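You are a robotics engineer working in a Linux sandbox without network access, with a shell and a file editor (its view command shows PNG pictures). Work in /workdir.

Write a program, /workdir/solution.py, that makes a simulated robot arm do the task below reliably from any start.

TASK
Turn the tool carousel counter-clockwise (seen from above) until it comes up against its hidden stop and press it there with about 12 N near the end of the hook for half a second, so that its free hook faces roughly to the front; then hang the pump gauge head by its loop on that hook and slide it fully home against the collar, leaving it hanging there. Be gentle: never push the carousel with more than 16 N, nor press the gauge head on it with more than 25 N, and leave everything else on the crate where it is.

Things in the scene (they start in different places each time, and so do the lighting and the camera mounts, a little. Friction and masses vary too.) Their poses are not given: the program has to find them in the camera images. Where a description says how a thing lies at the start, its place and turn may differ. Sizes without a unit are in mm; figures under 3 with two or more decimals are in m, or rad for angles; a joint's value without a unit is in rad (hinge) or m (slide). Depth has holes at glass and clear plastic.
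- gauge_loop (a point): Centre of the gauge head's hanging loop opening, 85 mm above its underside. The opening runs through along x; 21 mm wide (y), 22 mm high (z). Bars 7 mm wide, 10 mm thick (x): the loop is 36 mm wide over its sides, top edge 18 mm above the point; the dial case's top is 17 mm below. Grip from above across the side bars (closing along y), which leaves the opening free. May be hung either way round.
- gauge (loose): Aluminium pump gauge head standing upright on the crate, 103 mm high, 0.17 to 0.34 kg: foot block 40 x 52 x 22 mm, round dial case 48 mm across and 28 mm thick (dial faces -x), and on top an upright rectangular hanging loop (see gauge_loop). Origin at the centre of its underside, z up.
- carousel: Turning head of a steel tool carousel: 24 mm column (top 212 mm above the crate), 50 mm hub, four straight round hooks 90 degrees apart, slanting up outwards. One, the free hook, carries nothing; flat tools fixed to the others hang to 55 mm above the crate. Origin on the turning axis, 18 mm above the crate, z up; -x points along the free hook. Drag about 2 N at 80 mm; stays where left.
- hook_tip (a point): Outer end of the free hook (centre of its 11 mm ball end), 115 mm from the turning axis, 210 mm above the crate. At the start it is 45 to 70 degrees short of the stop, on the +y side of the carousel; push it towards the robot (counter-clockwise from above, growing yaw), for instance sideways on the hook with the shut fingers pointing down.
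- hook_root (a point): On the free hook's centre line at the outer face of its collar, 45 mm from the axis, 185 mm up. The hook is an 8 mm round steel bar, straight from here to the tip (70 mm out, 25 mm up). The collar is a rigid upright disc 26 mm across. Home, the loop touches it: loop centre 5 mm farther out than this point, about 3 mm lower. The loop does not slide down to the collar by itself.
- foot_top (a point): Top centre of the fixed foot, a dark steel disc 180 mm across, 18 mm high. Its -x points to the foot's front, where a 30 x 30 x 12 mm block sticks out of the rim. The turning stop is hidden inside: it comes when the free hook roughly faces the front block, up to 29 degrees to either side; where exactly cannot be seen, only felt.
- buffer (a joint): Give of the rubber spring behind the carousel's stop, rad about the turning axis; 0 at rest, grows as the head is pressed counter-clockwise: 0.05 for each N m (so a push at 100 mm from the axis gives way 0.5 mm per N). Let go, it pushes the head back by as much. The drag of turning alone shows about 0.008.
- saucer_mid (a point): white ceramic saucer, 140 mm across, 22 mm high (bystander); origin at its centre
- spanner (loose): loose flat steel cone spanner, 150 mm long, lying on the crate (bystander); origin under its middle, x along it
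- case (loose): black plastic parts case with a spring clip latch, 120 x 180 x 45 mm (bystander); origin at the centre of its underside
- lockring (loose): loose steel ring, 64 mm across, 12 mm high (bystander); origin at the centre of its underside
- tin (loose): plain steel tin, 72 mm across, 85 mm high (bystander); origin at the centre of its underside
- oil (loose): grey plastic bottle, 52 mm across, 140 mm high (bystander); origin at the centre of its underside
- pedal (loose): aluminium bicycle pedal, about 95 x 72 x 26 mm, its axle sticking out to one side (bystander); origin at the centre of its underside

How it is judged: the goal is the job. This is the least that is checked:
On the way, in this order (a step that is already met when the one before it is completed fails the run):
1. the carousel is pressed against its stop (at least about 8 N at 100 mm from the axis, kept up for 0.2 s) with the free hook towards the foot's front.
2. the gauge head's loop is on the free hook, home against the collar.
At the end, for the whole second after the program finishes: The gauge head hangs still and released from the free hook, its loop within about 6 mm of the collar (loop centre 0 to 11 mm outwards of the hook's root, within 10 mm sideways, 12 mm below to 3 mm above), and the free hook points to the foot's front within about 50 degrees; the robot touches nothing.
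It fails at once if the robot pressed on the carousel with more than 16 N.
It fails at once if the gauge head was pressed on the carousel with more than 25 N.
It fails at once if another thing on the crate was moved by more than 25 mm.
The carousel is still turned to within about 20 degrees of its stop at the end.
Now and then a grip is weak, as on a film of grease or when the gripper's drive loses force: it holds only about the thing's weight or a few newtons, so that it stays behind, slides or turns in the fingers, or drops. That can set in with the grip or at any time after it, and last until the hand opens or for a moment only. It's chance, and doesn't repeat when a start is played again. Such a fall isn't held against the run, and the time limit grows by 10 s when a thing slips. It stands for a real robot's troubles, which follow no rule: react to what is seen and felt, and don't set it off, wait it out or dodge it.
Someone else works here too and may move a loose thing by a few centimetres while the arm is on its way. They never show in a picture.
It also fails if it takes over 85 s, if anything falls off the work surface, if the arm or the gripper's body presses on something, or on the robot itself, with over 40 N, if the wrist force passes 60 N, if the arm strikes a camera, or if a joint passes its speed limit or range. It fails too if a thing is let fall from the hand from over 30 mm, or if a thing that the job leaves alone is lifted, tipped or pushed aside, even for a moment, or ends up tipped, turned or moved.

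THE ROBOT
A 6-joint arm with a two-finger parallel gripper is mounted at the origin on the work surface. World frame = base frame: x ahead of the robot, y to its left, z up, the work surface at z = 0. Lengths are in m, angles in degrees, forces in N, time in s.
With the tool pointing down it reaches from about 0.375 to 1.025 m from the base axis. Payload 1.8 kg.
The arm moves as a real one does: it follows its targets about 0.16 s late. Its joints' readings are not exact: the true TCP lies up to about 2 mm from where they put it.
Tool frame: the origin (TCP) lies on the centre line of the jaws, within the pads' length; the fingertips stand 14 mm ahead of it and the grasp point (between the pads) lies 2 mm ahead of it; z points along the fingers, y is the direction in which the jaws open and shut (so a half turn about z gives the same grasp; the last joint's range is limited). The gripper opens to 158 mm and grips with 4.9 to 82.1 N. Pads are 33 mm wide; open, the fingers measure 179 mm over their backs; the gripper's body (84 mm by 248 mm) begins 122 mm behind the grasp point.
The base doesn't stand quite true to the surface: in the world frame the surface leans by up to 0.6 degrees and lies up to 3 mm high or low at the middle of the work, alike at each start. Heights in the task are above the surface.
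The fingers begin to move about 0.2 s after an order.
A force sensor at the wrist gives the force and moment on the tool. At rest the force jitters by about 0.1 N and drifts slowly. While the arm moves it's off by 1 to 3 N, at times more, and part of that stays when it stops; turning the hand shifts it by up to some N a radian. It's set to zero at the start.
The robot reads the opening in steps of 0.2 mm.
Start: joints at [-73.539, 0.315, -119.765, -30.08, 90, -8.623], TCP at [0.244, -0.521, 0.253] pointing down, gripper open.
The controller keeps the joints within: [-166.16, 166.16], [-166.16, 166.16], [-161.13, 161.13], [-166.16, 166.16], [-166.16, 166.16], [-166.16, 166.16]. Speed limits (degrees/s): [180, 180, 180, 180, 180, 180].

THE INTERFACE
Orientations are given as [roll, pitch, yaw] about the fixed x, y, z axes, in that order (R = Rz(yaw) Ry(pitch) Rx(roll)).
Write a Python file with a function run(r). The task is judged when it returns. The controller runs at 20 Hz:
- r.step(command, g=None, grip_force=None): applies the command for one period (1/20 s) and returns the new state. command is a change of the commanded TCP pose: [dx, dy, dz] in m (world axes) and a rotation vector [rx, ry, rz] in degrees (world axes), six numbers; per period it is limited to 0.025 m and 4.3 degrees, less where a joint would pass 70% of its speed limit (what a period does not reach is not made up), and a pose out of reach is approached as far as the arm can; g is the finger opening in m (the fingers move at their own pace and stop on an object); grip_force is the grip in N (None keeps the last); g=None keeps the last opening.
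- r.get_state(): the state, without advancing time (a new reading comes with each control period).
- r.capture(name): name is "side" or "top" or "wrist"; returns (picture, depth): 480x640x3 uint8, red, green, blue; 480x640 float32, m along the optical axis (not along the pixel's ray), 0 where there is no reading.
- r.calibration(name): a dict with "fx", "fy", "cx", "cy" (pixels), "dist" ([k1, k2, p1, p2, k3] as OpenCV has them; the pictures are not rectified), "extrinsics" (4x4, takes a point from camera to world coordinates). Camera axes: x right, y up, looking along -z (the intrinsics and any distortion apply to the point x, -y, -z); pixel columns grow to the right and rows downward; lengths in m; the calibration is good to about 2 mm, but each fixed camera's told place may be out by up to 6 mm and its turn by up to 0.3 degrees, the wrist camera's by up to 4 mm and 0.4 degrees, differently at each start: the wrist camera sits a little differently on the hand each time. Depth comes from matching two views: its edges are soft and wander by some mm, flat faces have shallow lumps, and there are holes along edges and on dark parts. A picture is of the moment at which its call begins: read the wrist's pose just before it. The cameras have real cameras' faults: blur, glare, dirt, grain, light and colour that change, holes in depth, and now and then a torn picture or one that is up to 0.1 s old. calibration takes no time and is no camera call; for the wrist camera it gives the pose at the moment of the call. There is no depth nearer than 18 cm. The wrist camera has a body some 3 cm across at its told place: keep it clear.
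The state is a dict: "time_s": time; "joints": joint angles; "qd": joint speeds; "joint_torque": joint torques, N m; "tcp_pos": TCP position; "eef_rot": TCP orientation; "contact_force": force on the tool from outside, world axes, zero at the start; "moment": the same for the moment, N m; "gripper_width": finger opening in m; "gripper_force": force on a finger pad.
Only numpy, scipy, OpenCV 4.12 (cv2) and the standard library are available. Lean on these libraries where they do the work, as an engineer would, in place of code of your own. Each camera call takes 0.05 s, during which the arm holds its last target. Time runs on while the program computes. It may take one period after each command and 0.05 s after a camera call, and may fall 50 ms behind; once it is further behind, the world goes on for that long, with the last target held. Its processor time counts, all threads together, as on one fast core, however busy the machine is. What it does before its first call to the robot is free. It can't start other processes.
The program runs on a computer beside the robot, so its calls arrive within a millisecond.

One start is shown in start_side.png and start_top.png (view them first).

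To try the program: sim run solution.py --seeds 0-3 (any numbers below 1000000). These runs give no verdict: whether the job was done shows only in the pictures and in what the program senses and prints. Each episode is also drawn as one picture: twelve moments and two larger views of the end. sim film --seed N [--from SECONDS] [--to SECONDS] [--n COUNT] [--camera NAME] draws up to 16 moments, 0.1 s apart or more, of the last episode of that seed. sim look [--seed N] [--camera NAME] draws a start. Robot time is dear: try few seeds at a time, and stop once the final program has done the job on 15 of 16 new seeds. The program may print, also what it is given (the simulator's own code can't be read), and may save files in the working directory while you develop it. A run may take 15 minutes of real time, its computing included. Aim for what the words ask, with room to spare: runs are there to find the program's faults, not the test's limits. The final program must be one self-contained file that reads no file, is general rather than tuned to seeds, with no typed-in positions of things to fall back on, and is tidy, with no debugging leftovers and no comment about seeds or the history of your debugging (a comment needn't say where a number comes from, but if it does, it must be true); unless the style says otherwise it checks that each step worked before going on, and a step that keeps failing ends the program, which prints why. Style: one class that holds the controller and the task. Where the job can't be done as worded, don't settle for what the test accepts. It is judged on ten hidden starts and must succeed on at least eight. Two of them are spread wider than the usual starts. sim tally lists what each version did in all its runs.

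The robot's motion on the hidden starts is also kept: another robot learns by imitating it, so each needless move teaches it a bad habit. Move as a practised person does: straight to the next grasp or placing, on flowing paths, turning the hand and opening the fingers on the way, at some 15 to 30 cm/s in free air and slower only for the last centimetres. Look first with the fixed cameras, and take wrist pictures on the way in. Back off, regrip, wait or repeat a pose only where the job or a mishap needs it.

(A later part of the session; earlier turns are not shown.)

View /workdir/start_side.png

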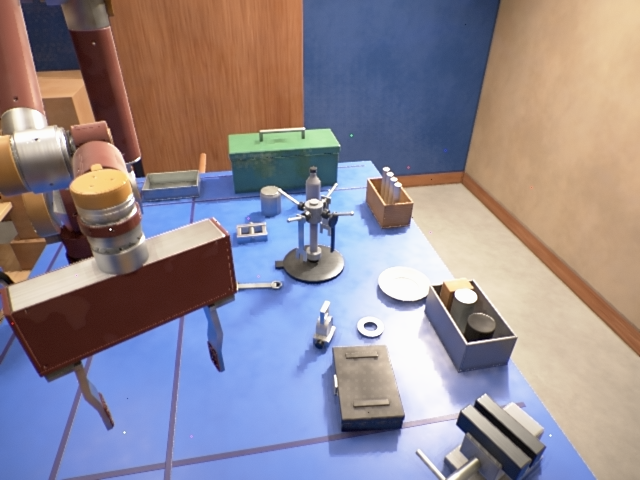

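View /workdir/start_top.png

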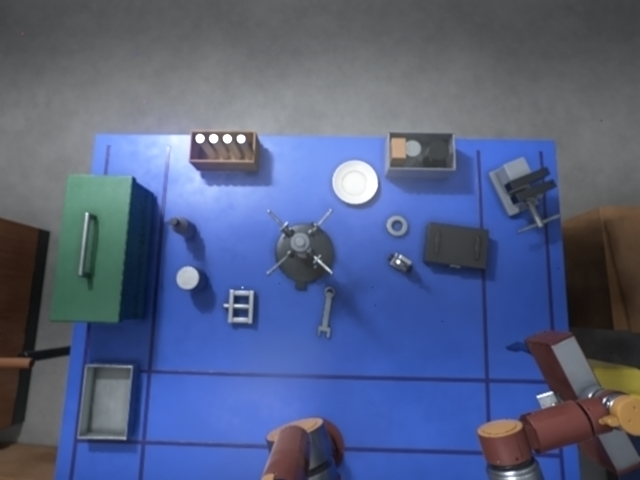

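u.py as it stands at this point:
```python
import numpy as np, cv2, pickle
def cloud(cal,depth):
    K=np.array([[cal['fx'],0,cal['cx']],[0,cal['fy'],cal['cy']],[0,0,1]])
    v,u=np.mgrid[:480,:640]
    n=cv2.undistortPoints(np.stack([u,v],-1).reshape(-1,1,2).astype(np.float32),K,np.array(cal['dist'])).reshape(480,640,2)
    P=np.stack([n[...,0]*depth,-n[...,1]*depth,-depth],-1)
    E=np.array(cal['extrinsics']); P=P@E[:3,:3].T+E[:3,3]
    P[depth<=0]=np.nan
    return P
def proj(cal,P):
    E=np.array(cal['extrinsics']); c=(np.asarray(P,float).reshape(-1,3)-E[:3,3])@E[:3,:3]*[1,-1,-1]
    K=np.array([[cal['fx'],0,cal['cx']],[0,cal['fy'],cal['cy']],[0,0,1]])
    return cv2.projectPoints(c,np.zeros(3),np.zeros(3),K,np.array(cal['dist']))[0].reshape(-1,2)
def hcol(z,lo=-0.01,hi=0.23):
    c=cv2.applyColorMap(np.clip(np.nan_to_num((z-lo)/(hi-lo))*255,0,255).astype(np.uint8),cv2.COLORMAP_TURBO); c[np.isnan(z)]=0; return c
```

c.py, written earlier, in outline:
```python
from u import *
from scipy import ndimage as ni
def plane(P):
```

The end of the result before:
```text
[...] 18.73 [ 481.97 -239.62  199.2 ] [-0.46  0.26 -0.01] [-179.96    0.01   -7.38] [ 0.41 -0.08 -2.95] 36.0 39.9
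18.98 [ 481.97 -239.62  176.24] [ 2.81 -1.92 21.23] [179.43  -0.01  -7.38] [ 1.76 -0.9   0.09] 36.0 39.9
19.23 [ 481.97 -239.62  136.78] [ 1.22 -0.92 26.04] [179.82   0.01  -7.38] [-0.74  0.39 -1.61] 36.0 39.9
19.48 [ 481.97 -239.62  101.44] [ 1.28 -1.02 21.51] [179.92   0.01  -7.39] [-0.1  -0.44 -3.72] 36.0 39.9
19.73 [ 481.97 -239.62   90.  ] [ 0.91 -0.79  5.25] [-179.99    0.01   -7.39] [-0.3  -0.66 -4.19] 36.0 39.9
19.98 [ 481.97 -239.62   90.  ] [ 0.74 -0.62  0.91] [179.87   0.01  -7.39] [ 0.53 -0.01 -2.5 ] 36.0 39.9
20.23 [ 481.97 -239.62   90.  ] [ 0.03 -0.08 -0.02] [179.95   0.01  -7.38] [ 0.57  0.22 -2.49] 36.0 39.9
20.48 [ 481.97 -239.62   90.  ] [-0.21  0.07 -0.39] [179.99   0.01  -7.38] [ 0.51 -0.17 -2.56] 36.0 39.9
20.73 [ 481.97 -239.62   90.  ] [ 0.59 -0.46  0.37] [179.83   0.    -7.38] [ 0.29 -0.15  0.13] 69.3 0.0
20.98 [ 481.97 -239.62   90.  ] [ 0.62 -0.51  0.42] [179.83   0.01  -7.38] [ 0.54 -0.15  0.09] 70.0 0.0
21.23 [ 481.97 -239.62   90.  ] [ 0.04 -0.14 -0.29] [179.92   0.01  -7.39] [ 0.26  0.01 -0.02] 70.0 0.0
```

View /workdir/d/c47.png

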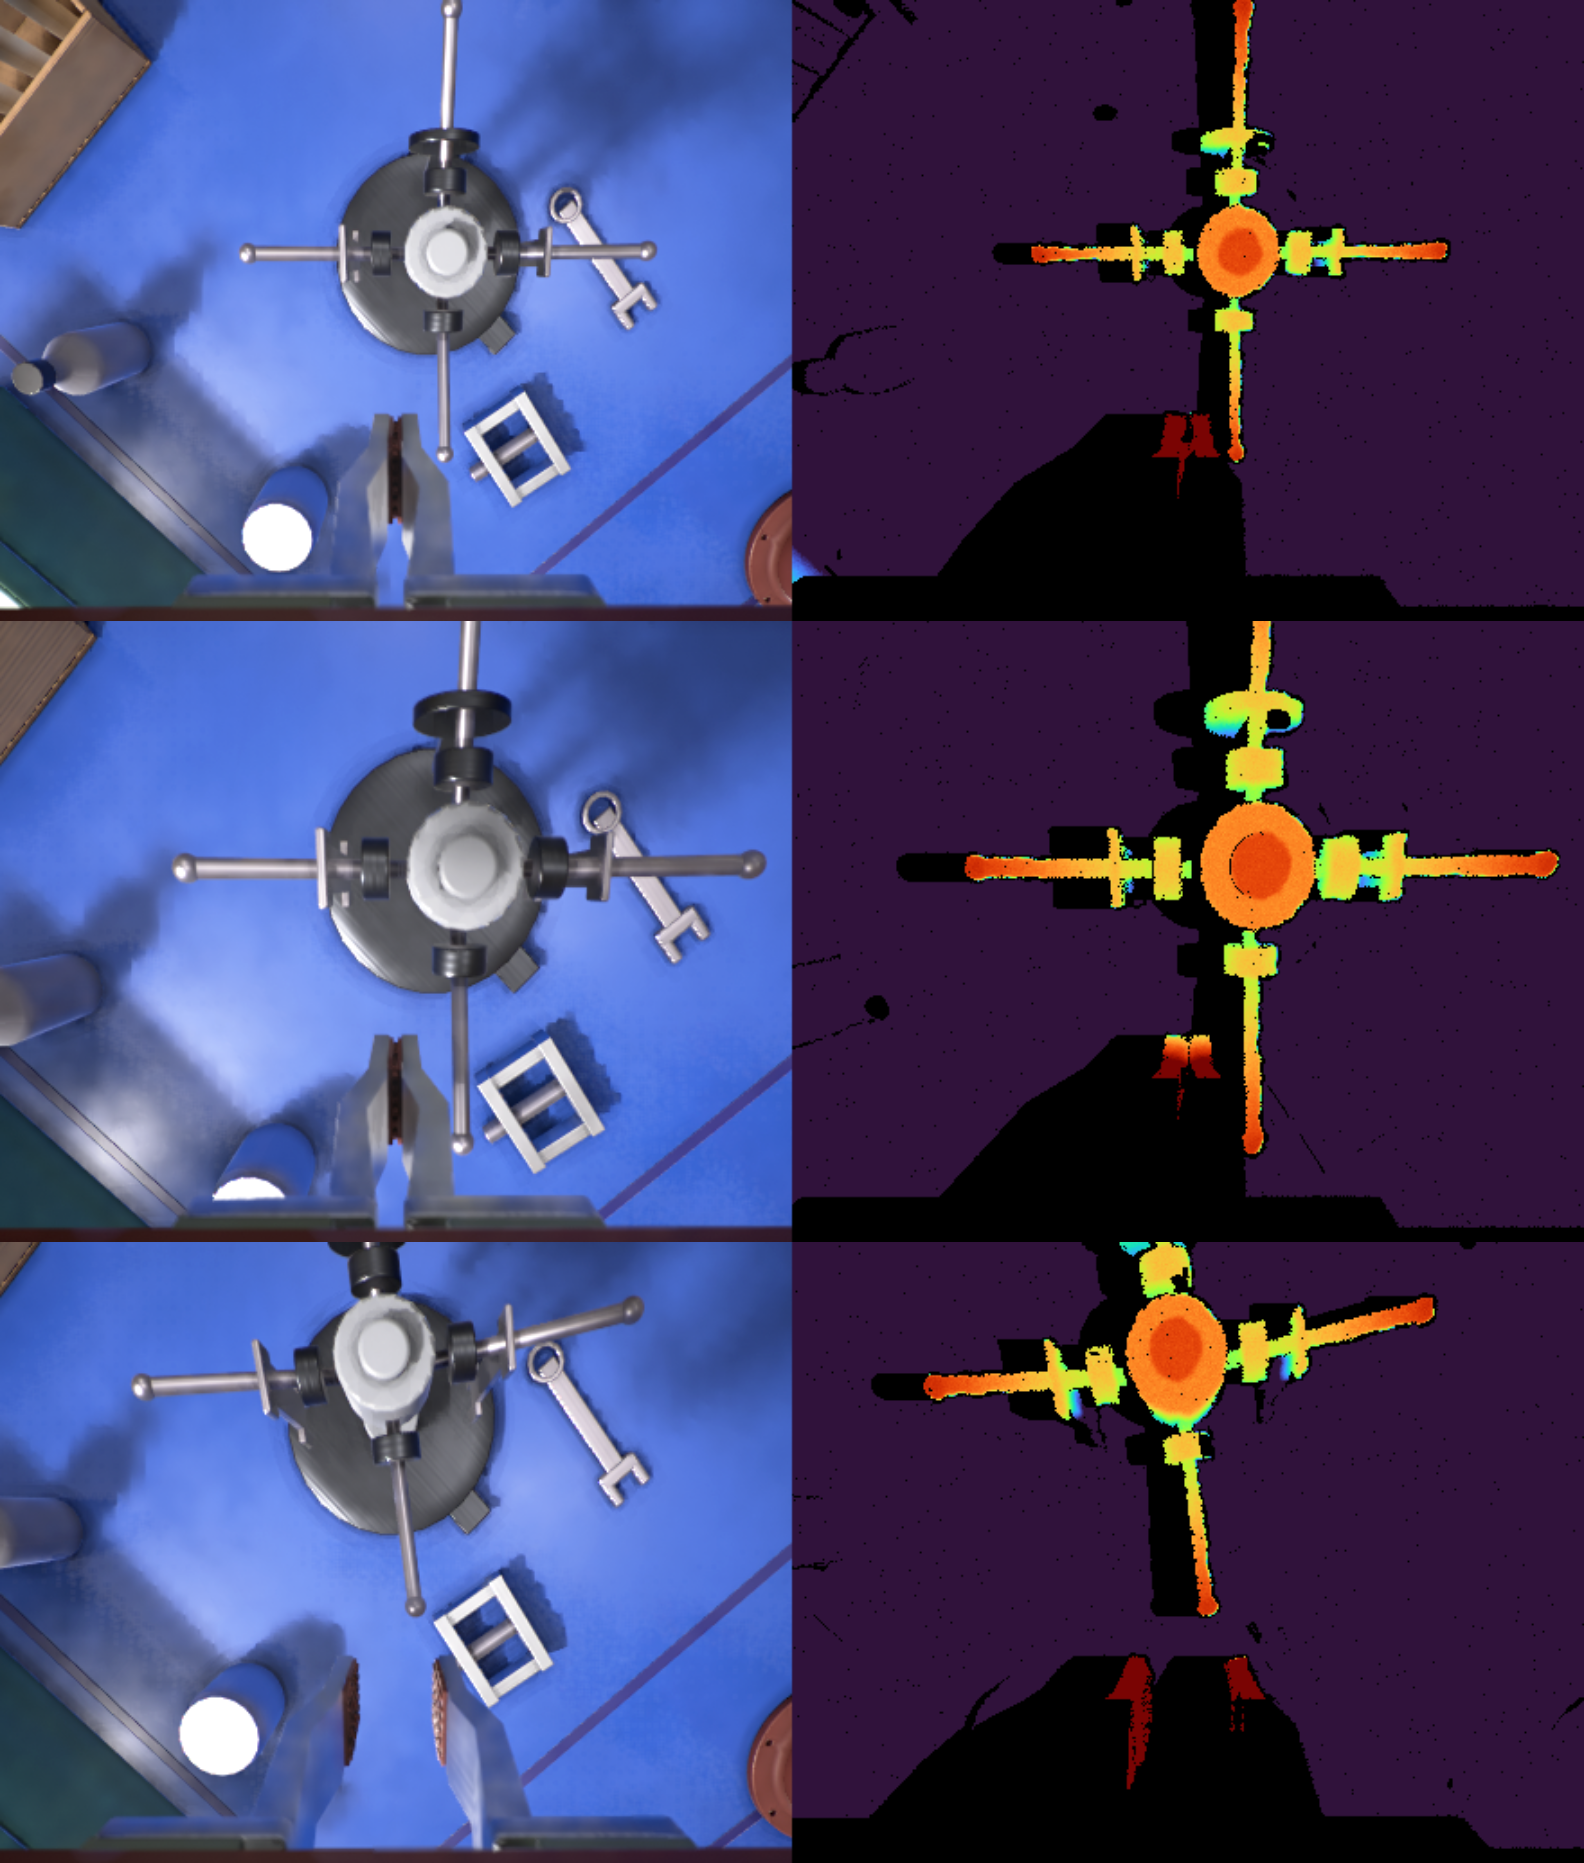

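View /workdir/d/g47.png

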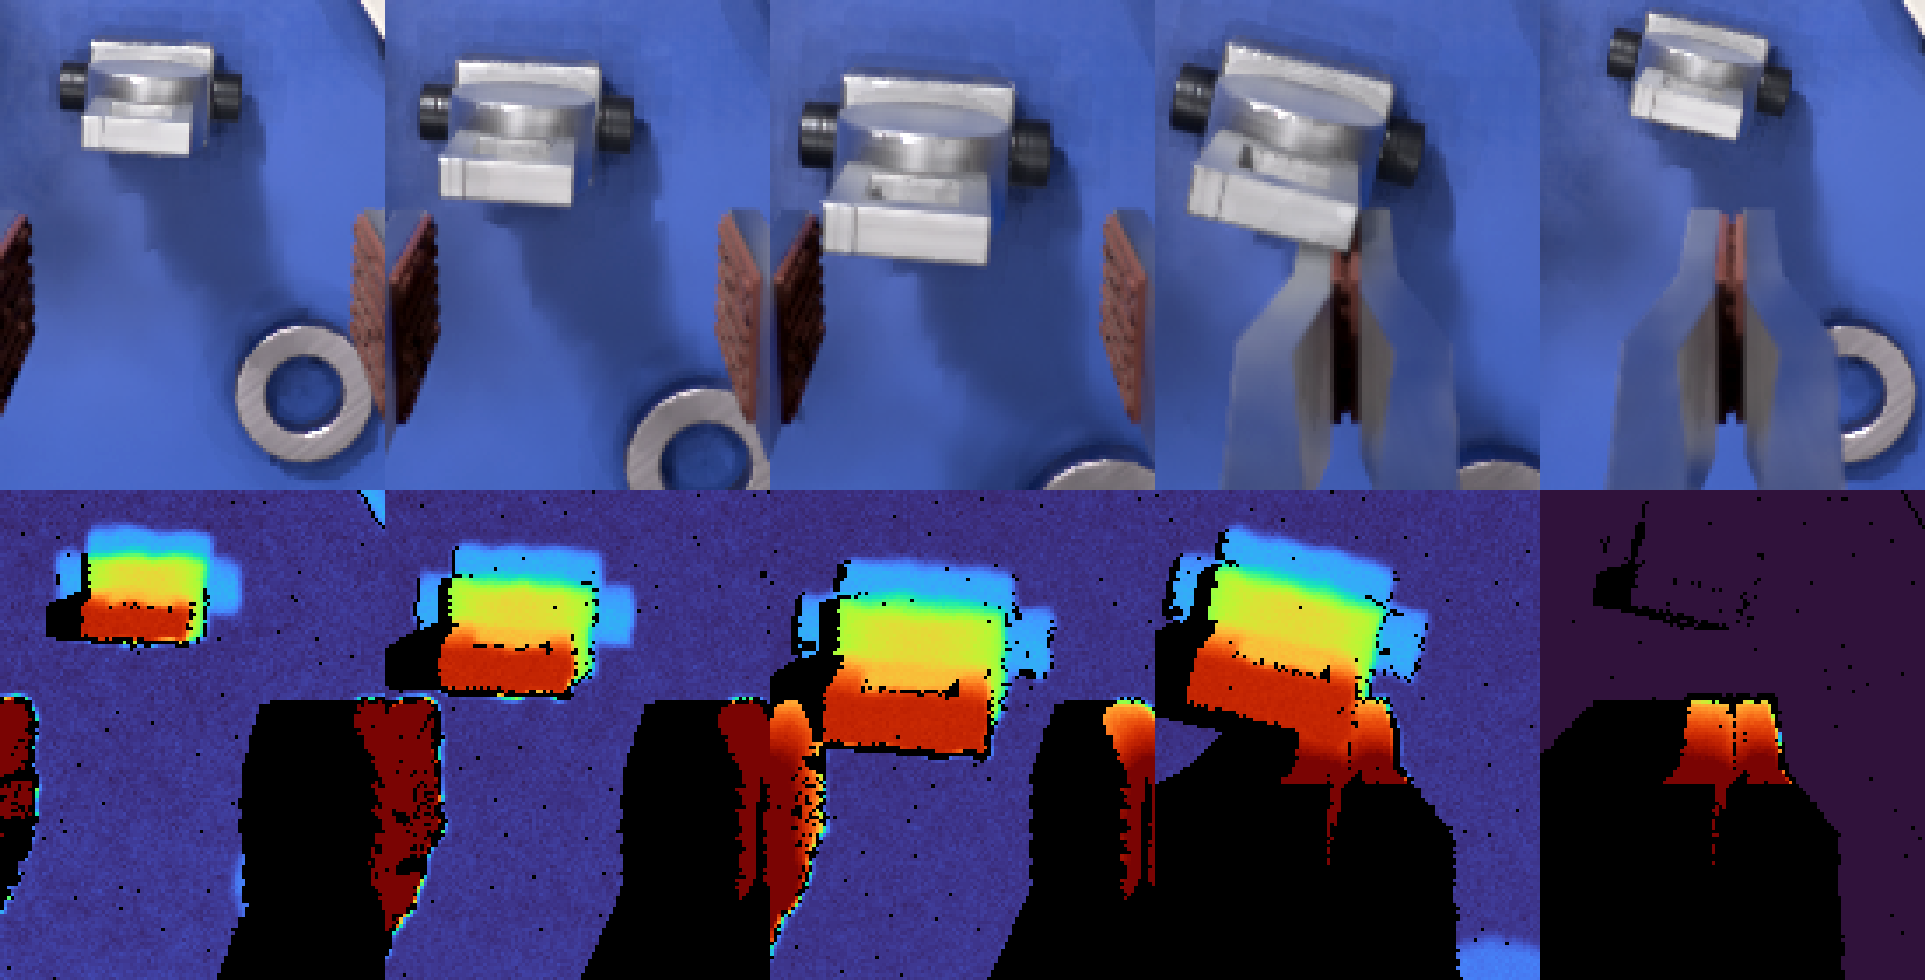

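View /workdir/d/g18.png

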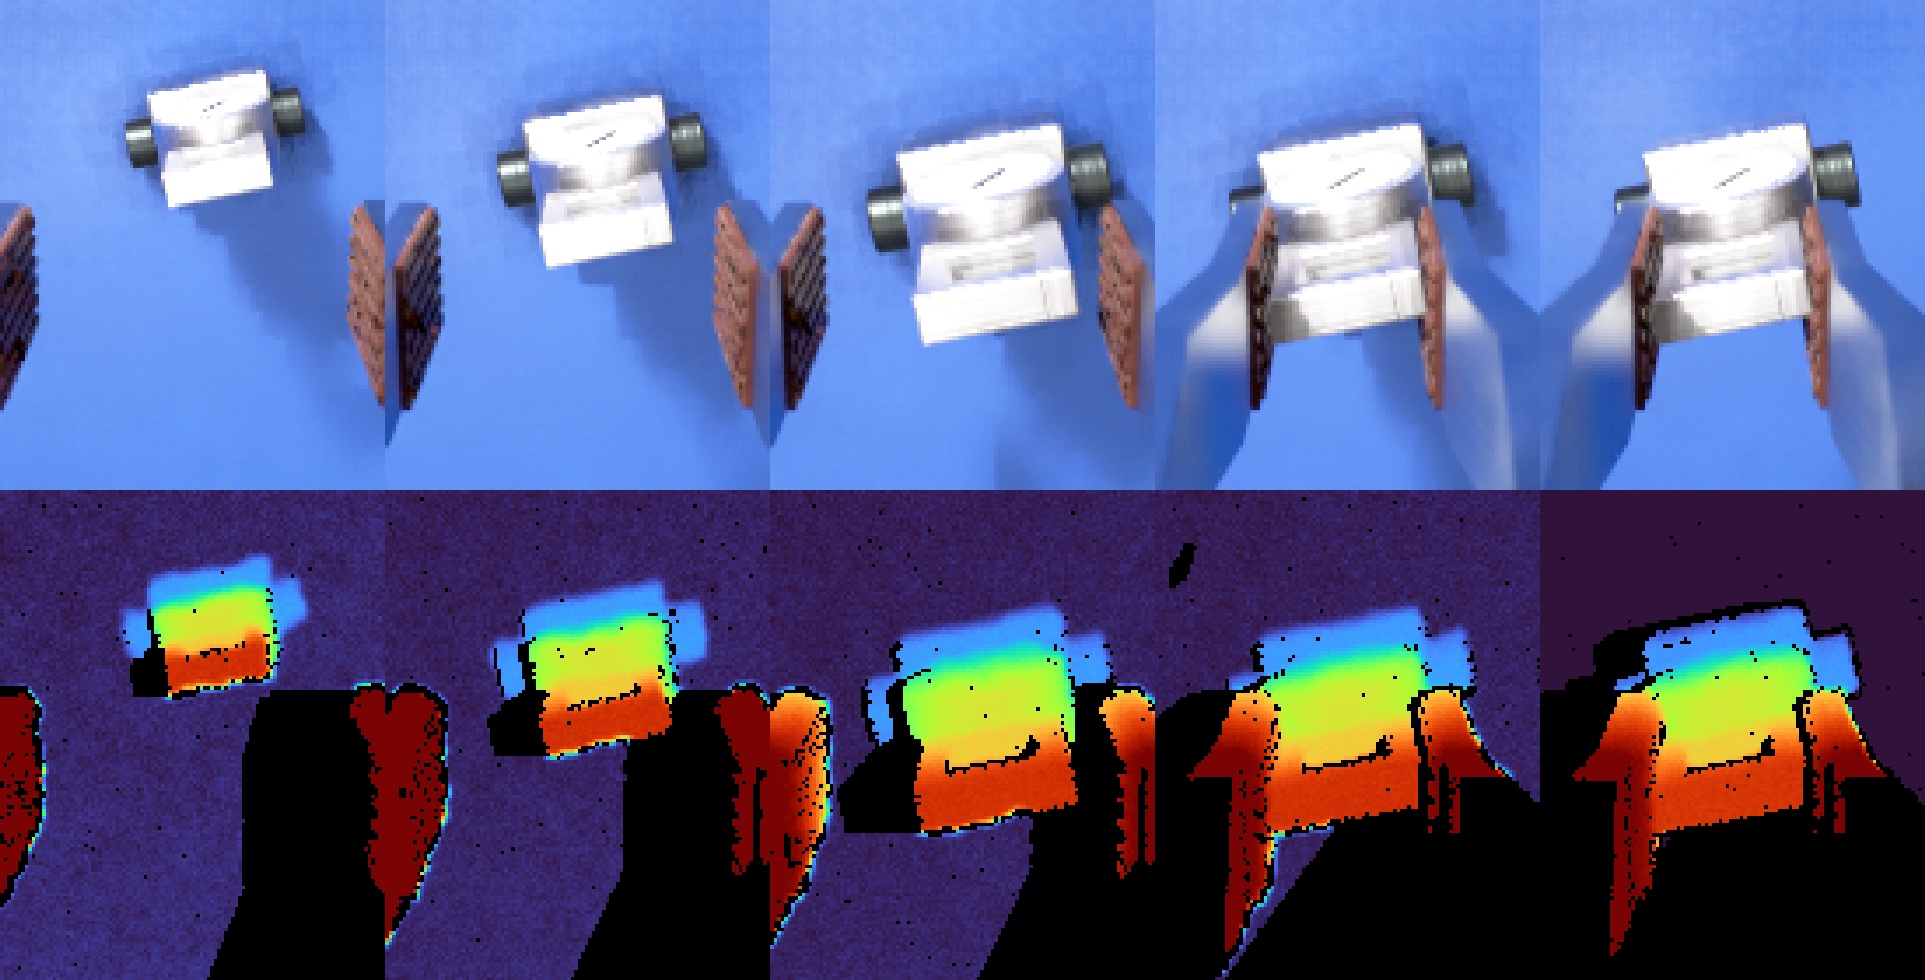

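```bash
cd /workdir; cat > v3.py <<'E'
from u import *
from c import plane
from scipy.spatial.transform import Rotation as R
np.set_printoptions(precision=2,suppress=True,linewidth=200)
def tool(s,cal,d):
    Rt=R.from_euler('xyz',s['eef_rot'],degrees=True).as_matrix();return (cloud(cal,d)-s['tcp_pos'])@Rt*1000
def sc(a,b,c,lim,k=4):
    im=np.full(((lim[3]-lim[2])*k,(lim[1]-lim[0])*k,3),255,np.uint8)
    for x in range(-200,200,10):
        col=(150,)*3 if x==0 else (225,)*3
        cv2.line(im,((x-lim[0])*k,0),((x-lim[0])*k,9999),col);cv2.line(im,(0,(x-lim[2])*k),(9999,(x-lim[2])*k),col)
    C=hcol(c[None],c.min(),c.max())[0]
    for x,y,cc in zip(a,b,C): cv2.circle(im,(int((x-lim[0])*k),int((y-lim[2])*k)),1,cc.tolist(),-1)
    return im
if __name__=='__main__':
  rows=[]
  for f,i in (('18',9),('18',5),('47',1)):
    log,pics,ax,a,g=pickle.load(open(f'd/e{f}.pkl','rb'))
    t,s,cal,im,d=pics[i];p=tool(s,cal,d).reshape(-1,3)-[0,0,111*(i==5)];p=p[(abs(p[:,0])<50)&(abs(p[:,1])<50)&(p[:,2]<(85 if i>1 else 40))&(p[:,2]>-40)]
    rows.append(np.hstack([sc(p[:,0],p[:,2],p[:,1],(-50,50,-40,90)),sc(p[:,1],p[:,2],p[:,0],(-50,50,-40,90)),sc(p[:,1],p[:,0],p[:,2],(-50,50,-65,65))]))
  cv2.imwrite('d/f.png',np.vstack(rows))
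  for k in range(8):
    o=pickle.load(open(f'd/s{k}.pkl','rb'))
    for cal,im,d in o['wrist'][:1]:
        pass
    for cal,im,d in o['wrist']:
        E=np.eye(4);E[:3,:3]=[[-3.25e-05,9.72778712e-01,2.31736005e-01],[9.99999383e-01,2.8895e-04,-1.0727e-03],[-1.11046e-03,2.31735827e-01,-9.72778121e-01]];E[:3,3]=[0.08037794,0.00243994,-0.21609298]
        p=(cloud(dict(cal,extrinsics=E),d)*1000).reshape(-1,3);p=p[(abs(p[:,0])<30)&(p[:,2]<25)]
        out=[]
        for sg in(-1,1):
            q=p[p[:,1]*sg>0];f=q[(abs(q[:,0])<8)&(abs(q[:,2])<8)];e=q[(q[:,1]*sg>np.median(f[:,1])*sg+3)&(abs(q[:,2])<8)]
            out+=[np.median(f[:,1]),np.median(e[:,0]),np.percentile(q[:,2],97)]
        c=plane(cloud(cal,d)+[0.3,.5,0]);print(k,np.array(out),c[:2]*1000,round(c@[.55,-.05,1]*1000,1))
  for f in('47','18'):
    for t,s,cal,im,d in pickle.load(open(f'd/e{f}.pkl','rb'))[1][1:]:
        P=cloud(cal,d);c=plane(P);p=tool(s,cal,d).reshape(-1,3);p=p[(abs(p[:,0])<30)&(p[:,2]<25)&(abs(p[:,1])<18)]
        x=''
        if t in('c1','c2'):
            q=p[abs(p[:,2])<8];x=np.r_[np.median(q[:,0]),np.percentile(q[:,1],[2,50,98]),np.percentile(p[:,2],[95,99])]
        print(f,t,c[:2]*1000,round(c@[*s['tcp_pos'][:2],1]*1000,1),x)
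E
python3 v3.py
```

View /workdir/d/f.png

```text
0 [-78.02  13.51   5.12  80.31  13.75   5.65] [ 2.78 -2.29] 5.0
0 [-78.1   13.48   5.12  80.47  13.88   6.04] [ 2.86 -2.26] 5.1
0 [-78.05  13.54   4.82  80.05  14.27   5.13] [ 2.83 -1.99] 5.1
1 [-82.42  14.59   6.11  76.74  14.3    5.57] [-0.94 -3.62] 4.1
1 [-82.54  14.61   5.95  76.84  14.54   6.13] [-1.09 -3.63] 4.2
1 [-82.36  14.5    6.55  76.75  14.47   5.83] [-0.96 -3.71] 4.2
2 [-78.59  13.62   8.18  80.53  12.95   7.78] [-4.5  -7.35] 1.5
2 [-78.78  13.65   8.07  80.43  12.28   7.45] [-4.51 -7.23] 1.5
2 [-78.82  13.54   8.09  81.03  12.57   7.98] [-4.48 -7.27] 1.5
3 [-79.13  16.42   3.68  79.51  16.5    5.06] [ 0.38 -2.78] 7.0
3 [-79.13  16.05   4.5   79.23  16.64   4.34] [ 0.33 -2.92] 7.0
3 [-79.25  16.44   4.    79.56  16.56   5.24] [ 0.26 -2.66] 7.0
4 [-78.33  17.26   6.33  79.18  18.07   8.25] [-1.59 -3.43] 4.6
4 [-78.03  17.13   6.56  79.03  17.37   7.96] [-1.54 -3.46] 4.5
4 [-78.02  17.23   6.33  78.97  17.77   7.57] [-1.6  -3.42] 4.6
5 [-78.06  19.53   7.23  80.67  19.49   7.61] [-2.05 -6.14] 3.7
5 [-77.68  19.35   5.65  80.65  19.52   7.67] [-1.97 -6.11] 3.7
5 [-77.73  19.37   5.76  80.75  19.37   7.94] [-2.14 -6.23] 3.7
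6 [-78.02  15.95   3.09  80.23  15.82   2.79] [-0.76 -2.8 ] 8.7
6 [-77.91  15.4    3.87  80.36  15.78   3.81] [-0.61 -3.01] 8.7
6 [-77.72  15.73   2.92  80.13  16.21   2.57] [-0.57 -2.83] 8.7
7 [-79.19  15.75   4.49  77.95  15.43   4.19] [-4.64 -2.68] 7.0
7 [-79.14  15.54   4.01  78.06  15.59   5.17] [-4.6  -2.63] 7.0
7 [-79.27  15.56   4.72  78.07  15.63   4.25] [-4.43 -2.67] 7.0
47 c1 [ 2.22 -0.43] 4.5 [16.69 -9.74 -0.92  9.97  2.01 13.37]
47 c2 [ 2.48 -0.59] 4.4 [16.48 -9.61  0.74 10.    2.43  7.51]
47 c3 [ 2.51 -0.44] 4.4 
47 g0 [-0.63 -7.98] 5.7 
47 g1 [-0.63 -7.82] 5.6 
47 g2 [-0.59 -8.33] 5.6 
47 g3 [-0.57 -8.39] 5.5 
47 g4 [-0.64 -8.23] 5.5 
47 g5 [-0.62 -8.24] 5.6 
18 c1 [ 2.53 -1.94] 2.8 [17.14 -9.76 -2.58 10.04  7.37 13.47]
18 c2 [ 2.65 -2.2 ] 2.3 [17.08 -9.29 -0.17 10.01  7.17 11.16]
18 c3 [ 2.69 -1.83] 2.4 
18 g0 [-0.1  -9.26] 3.9 
18 g1 [-0.28 -9.16] 3.3 
18 g2 [-0.01 -8.8 ] 2.9 
18 g3 [-0.06 -8.74] 2.5 
18 g4 [-0.35 -9.17] 2.5 
18 g5 [-0.18 -9.02] 3.2
```

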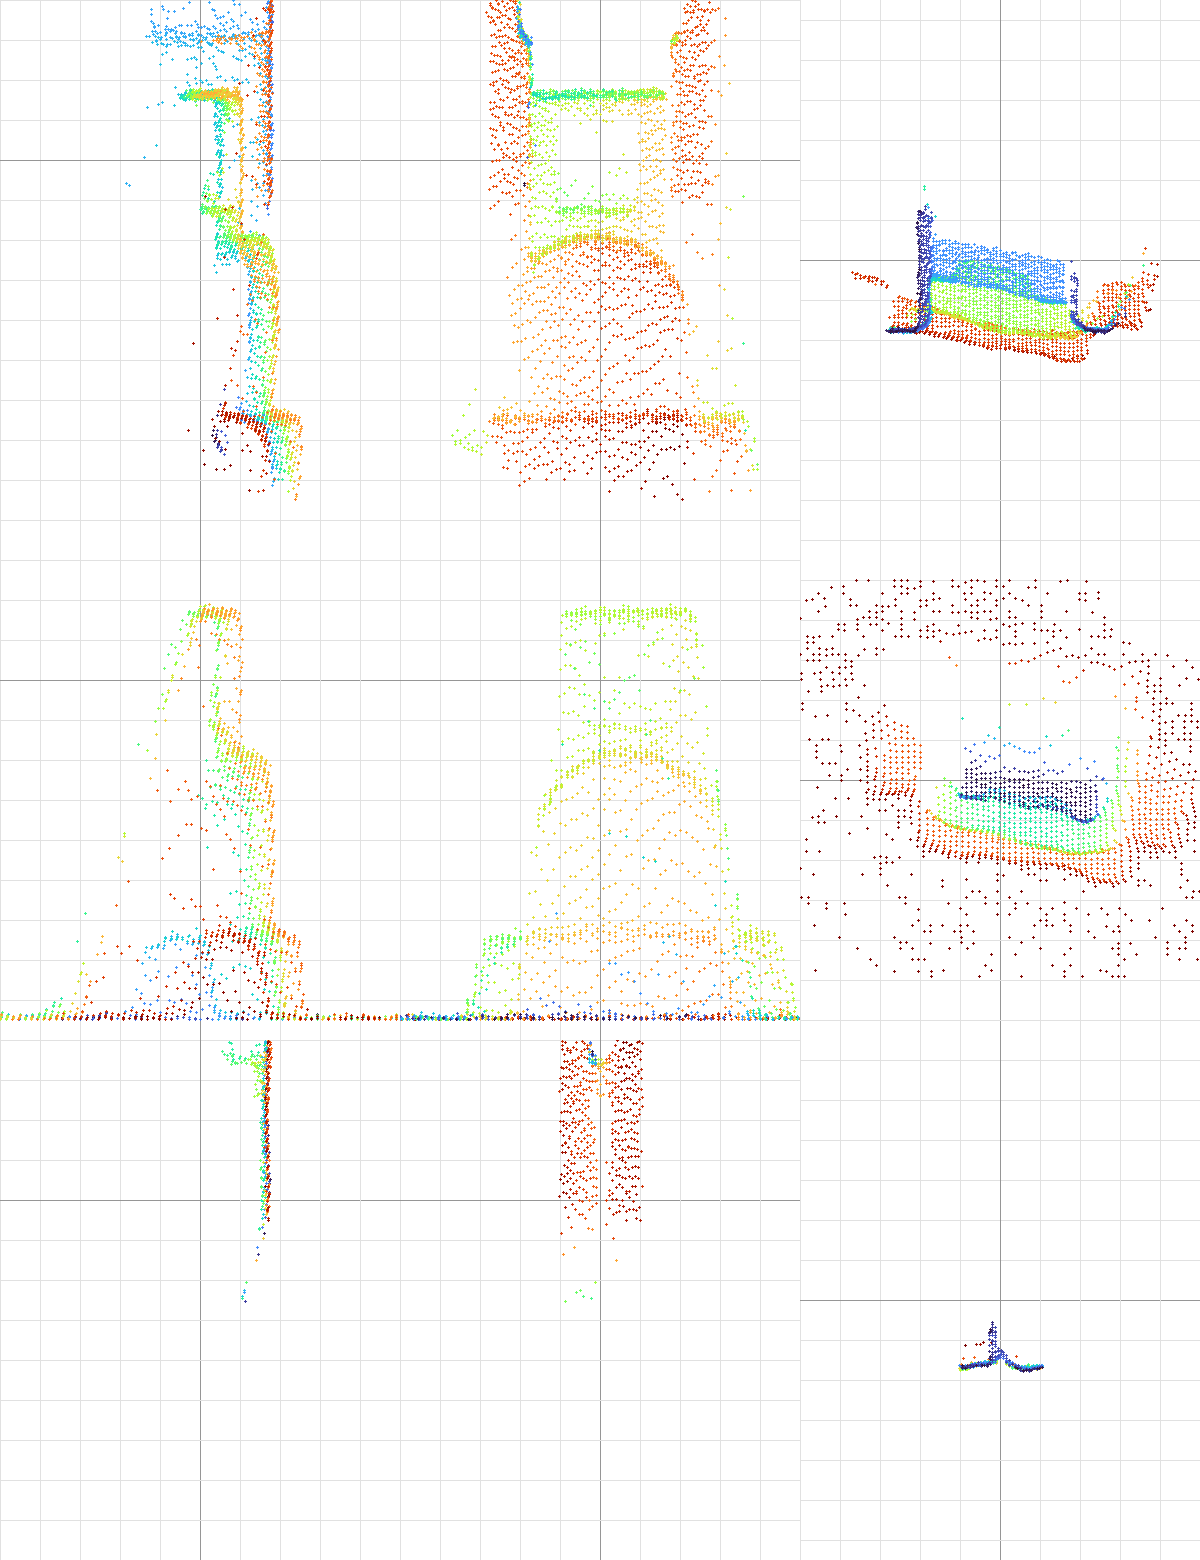

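```bash
cd /workdir; cat > v4.py <<'E'
from v3 import *
ps=[]
for k in (0,3,4):
    o=pickle.load(open(f'd/s{k}.pkl','rb'))
    cal,im,d=o['side'][0];p=tool(o['state'],cal,d).reshape(-1,3);p=p[(abs(p[:,0])<80)&(abs(p[:,1])<170)&(p[:,2]<30)&(p[:,2]>-200)]
    ps.append(np.hstack([sc(p[:,1],p[:,2],p[:,0],(-170,170,-200,30),3),sc(p[:,0],p[:,2],p[:,1],(-80,80,-200,30),3)]))
cv2.imwrite('d/f.png',np.vstack(ps[:2]))
ps=[]
for k in (2,6):
    o=pickle.load(open(f'd/s{k}.pkl','rb'))
    cal,im,d=o['wrist'][0]
    E=np.eye(4);E[:3,:3]=[[-3.25e-05,9.72778712e-01,2.31736005e-01],[9.99999383e-01,2.8895e-04,-1.0727e-03],[-1.11046e-03,2.31735827e-01,-9.72778121e-01]];E[:3,3]=[0.08037794,0.00243994,-0.21609298]
    p=(cloud(dict(cal,extrinsics=E),d)*1000).reshape(-1,3);p=p[(abs(p[:,0])<30)&(p[:,2]<25)]
    p[:,1]-=np.sign(p[:,1])*69
    ps.append(np.hstack([sc(p[:,1],p[:,2],p[:,0],(-50,50,-60,30),6),sc(p[:,0],p[:,2],p[:,1],(-30,30,-60,30),6)]))
log,pics,ax,a,g=pickle.load(open(f'd/e47.pkl','rb'))
t,s,cal,im,d=pics[2];P=cloud(cal,d).reshape(-1,3);P=P[P[:,2]>.15]
c=P[(np.linalg.norm(P[:,:2]-ax,axis=1)<.03)&(P[:,2]>.214)].mean(0);print(c)
p=(P-[c[0],c[1],.0044+.2])@R.from_euler('z',137,degrees=True).as_matrix()*1000
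q=p[abs(p[:,1])<20];w=p[abs(p[:,0])<20]
ps+=[cv2.resize(sc(q[:,0],-q[:,2],q[:,1],(-130,130,-20,50),4),(960,260)),cv2.resize(sc(w[:,1],-w[:,2],w[:,0],(-130,130,-20,50),4),(960,260)),cv2.resize(sc(p[:,0],p[:,1],p[:,2],(-130,130,-80,80),4),(960,590))]
cv2.imwrite('d/f2.png',np.vstack(ps))
E
python3 v4.py
```

View /workdir/d/f.png

View /workdir/d/f2.png

```text
[0.53 0.12 0.22]
```

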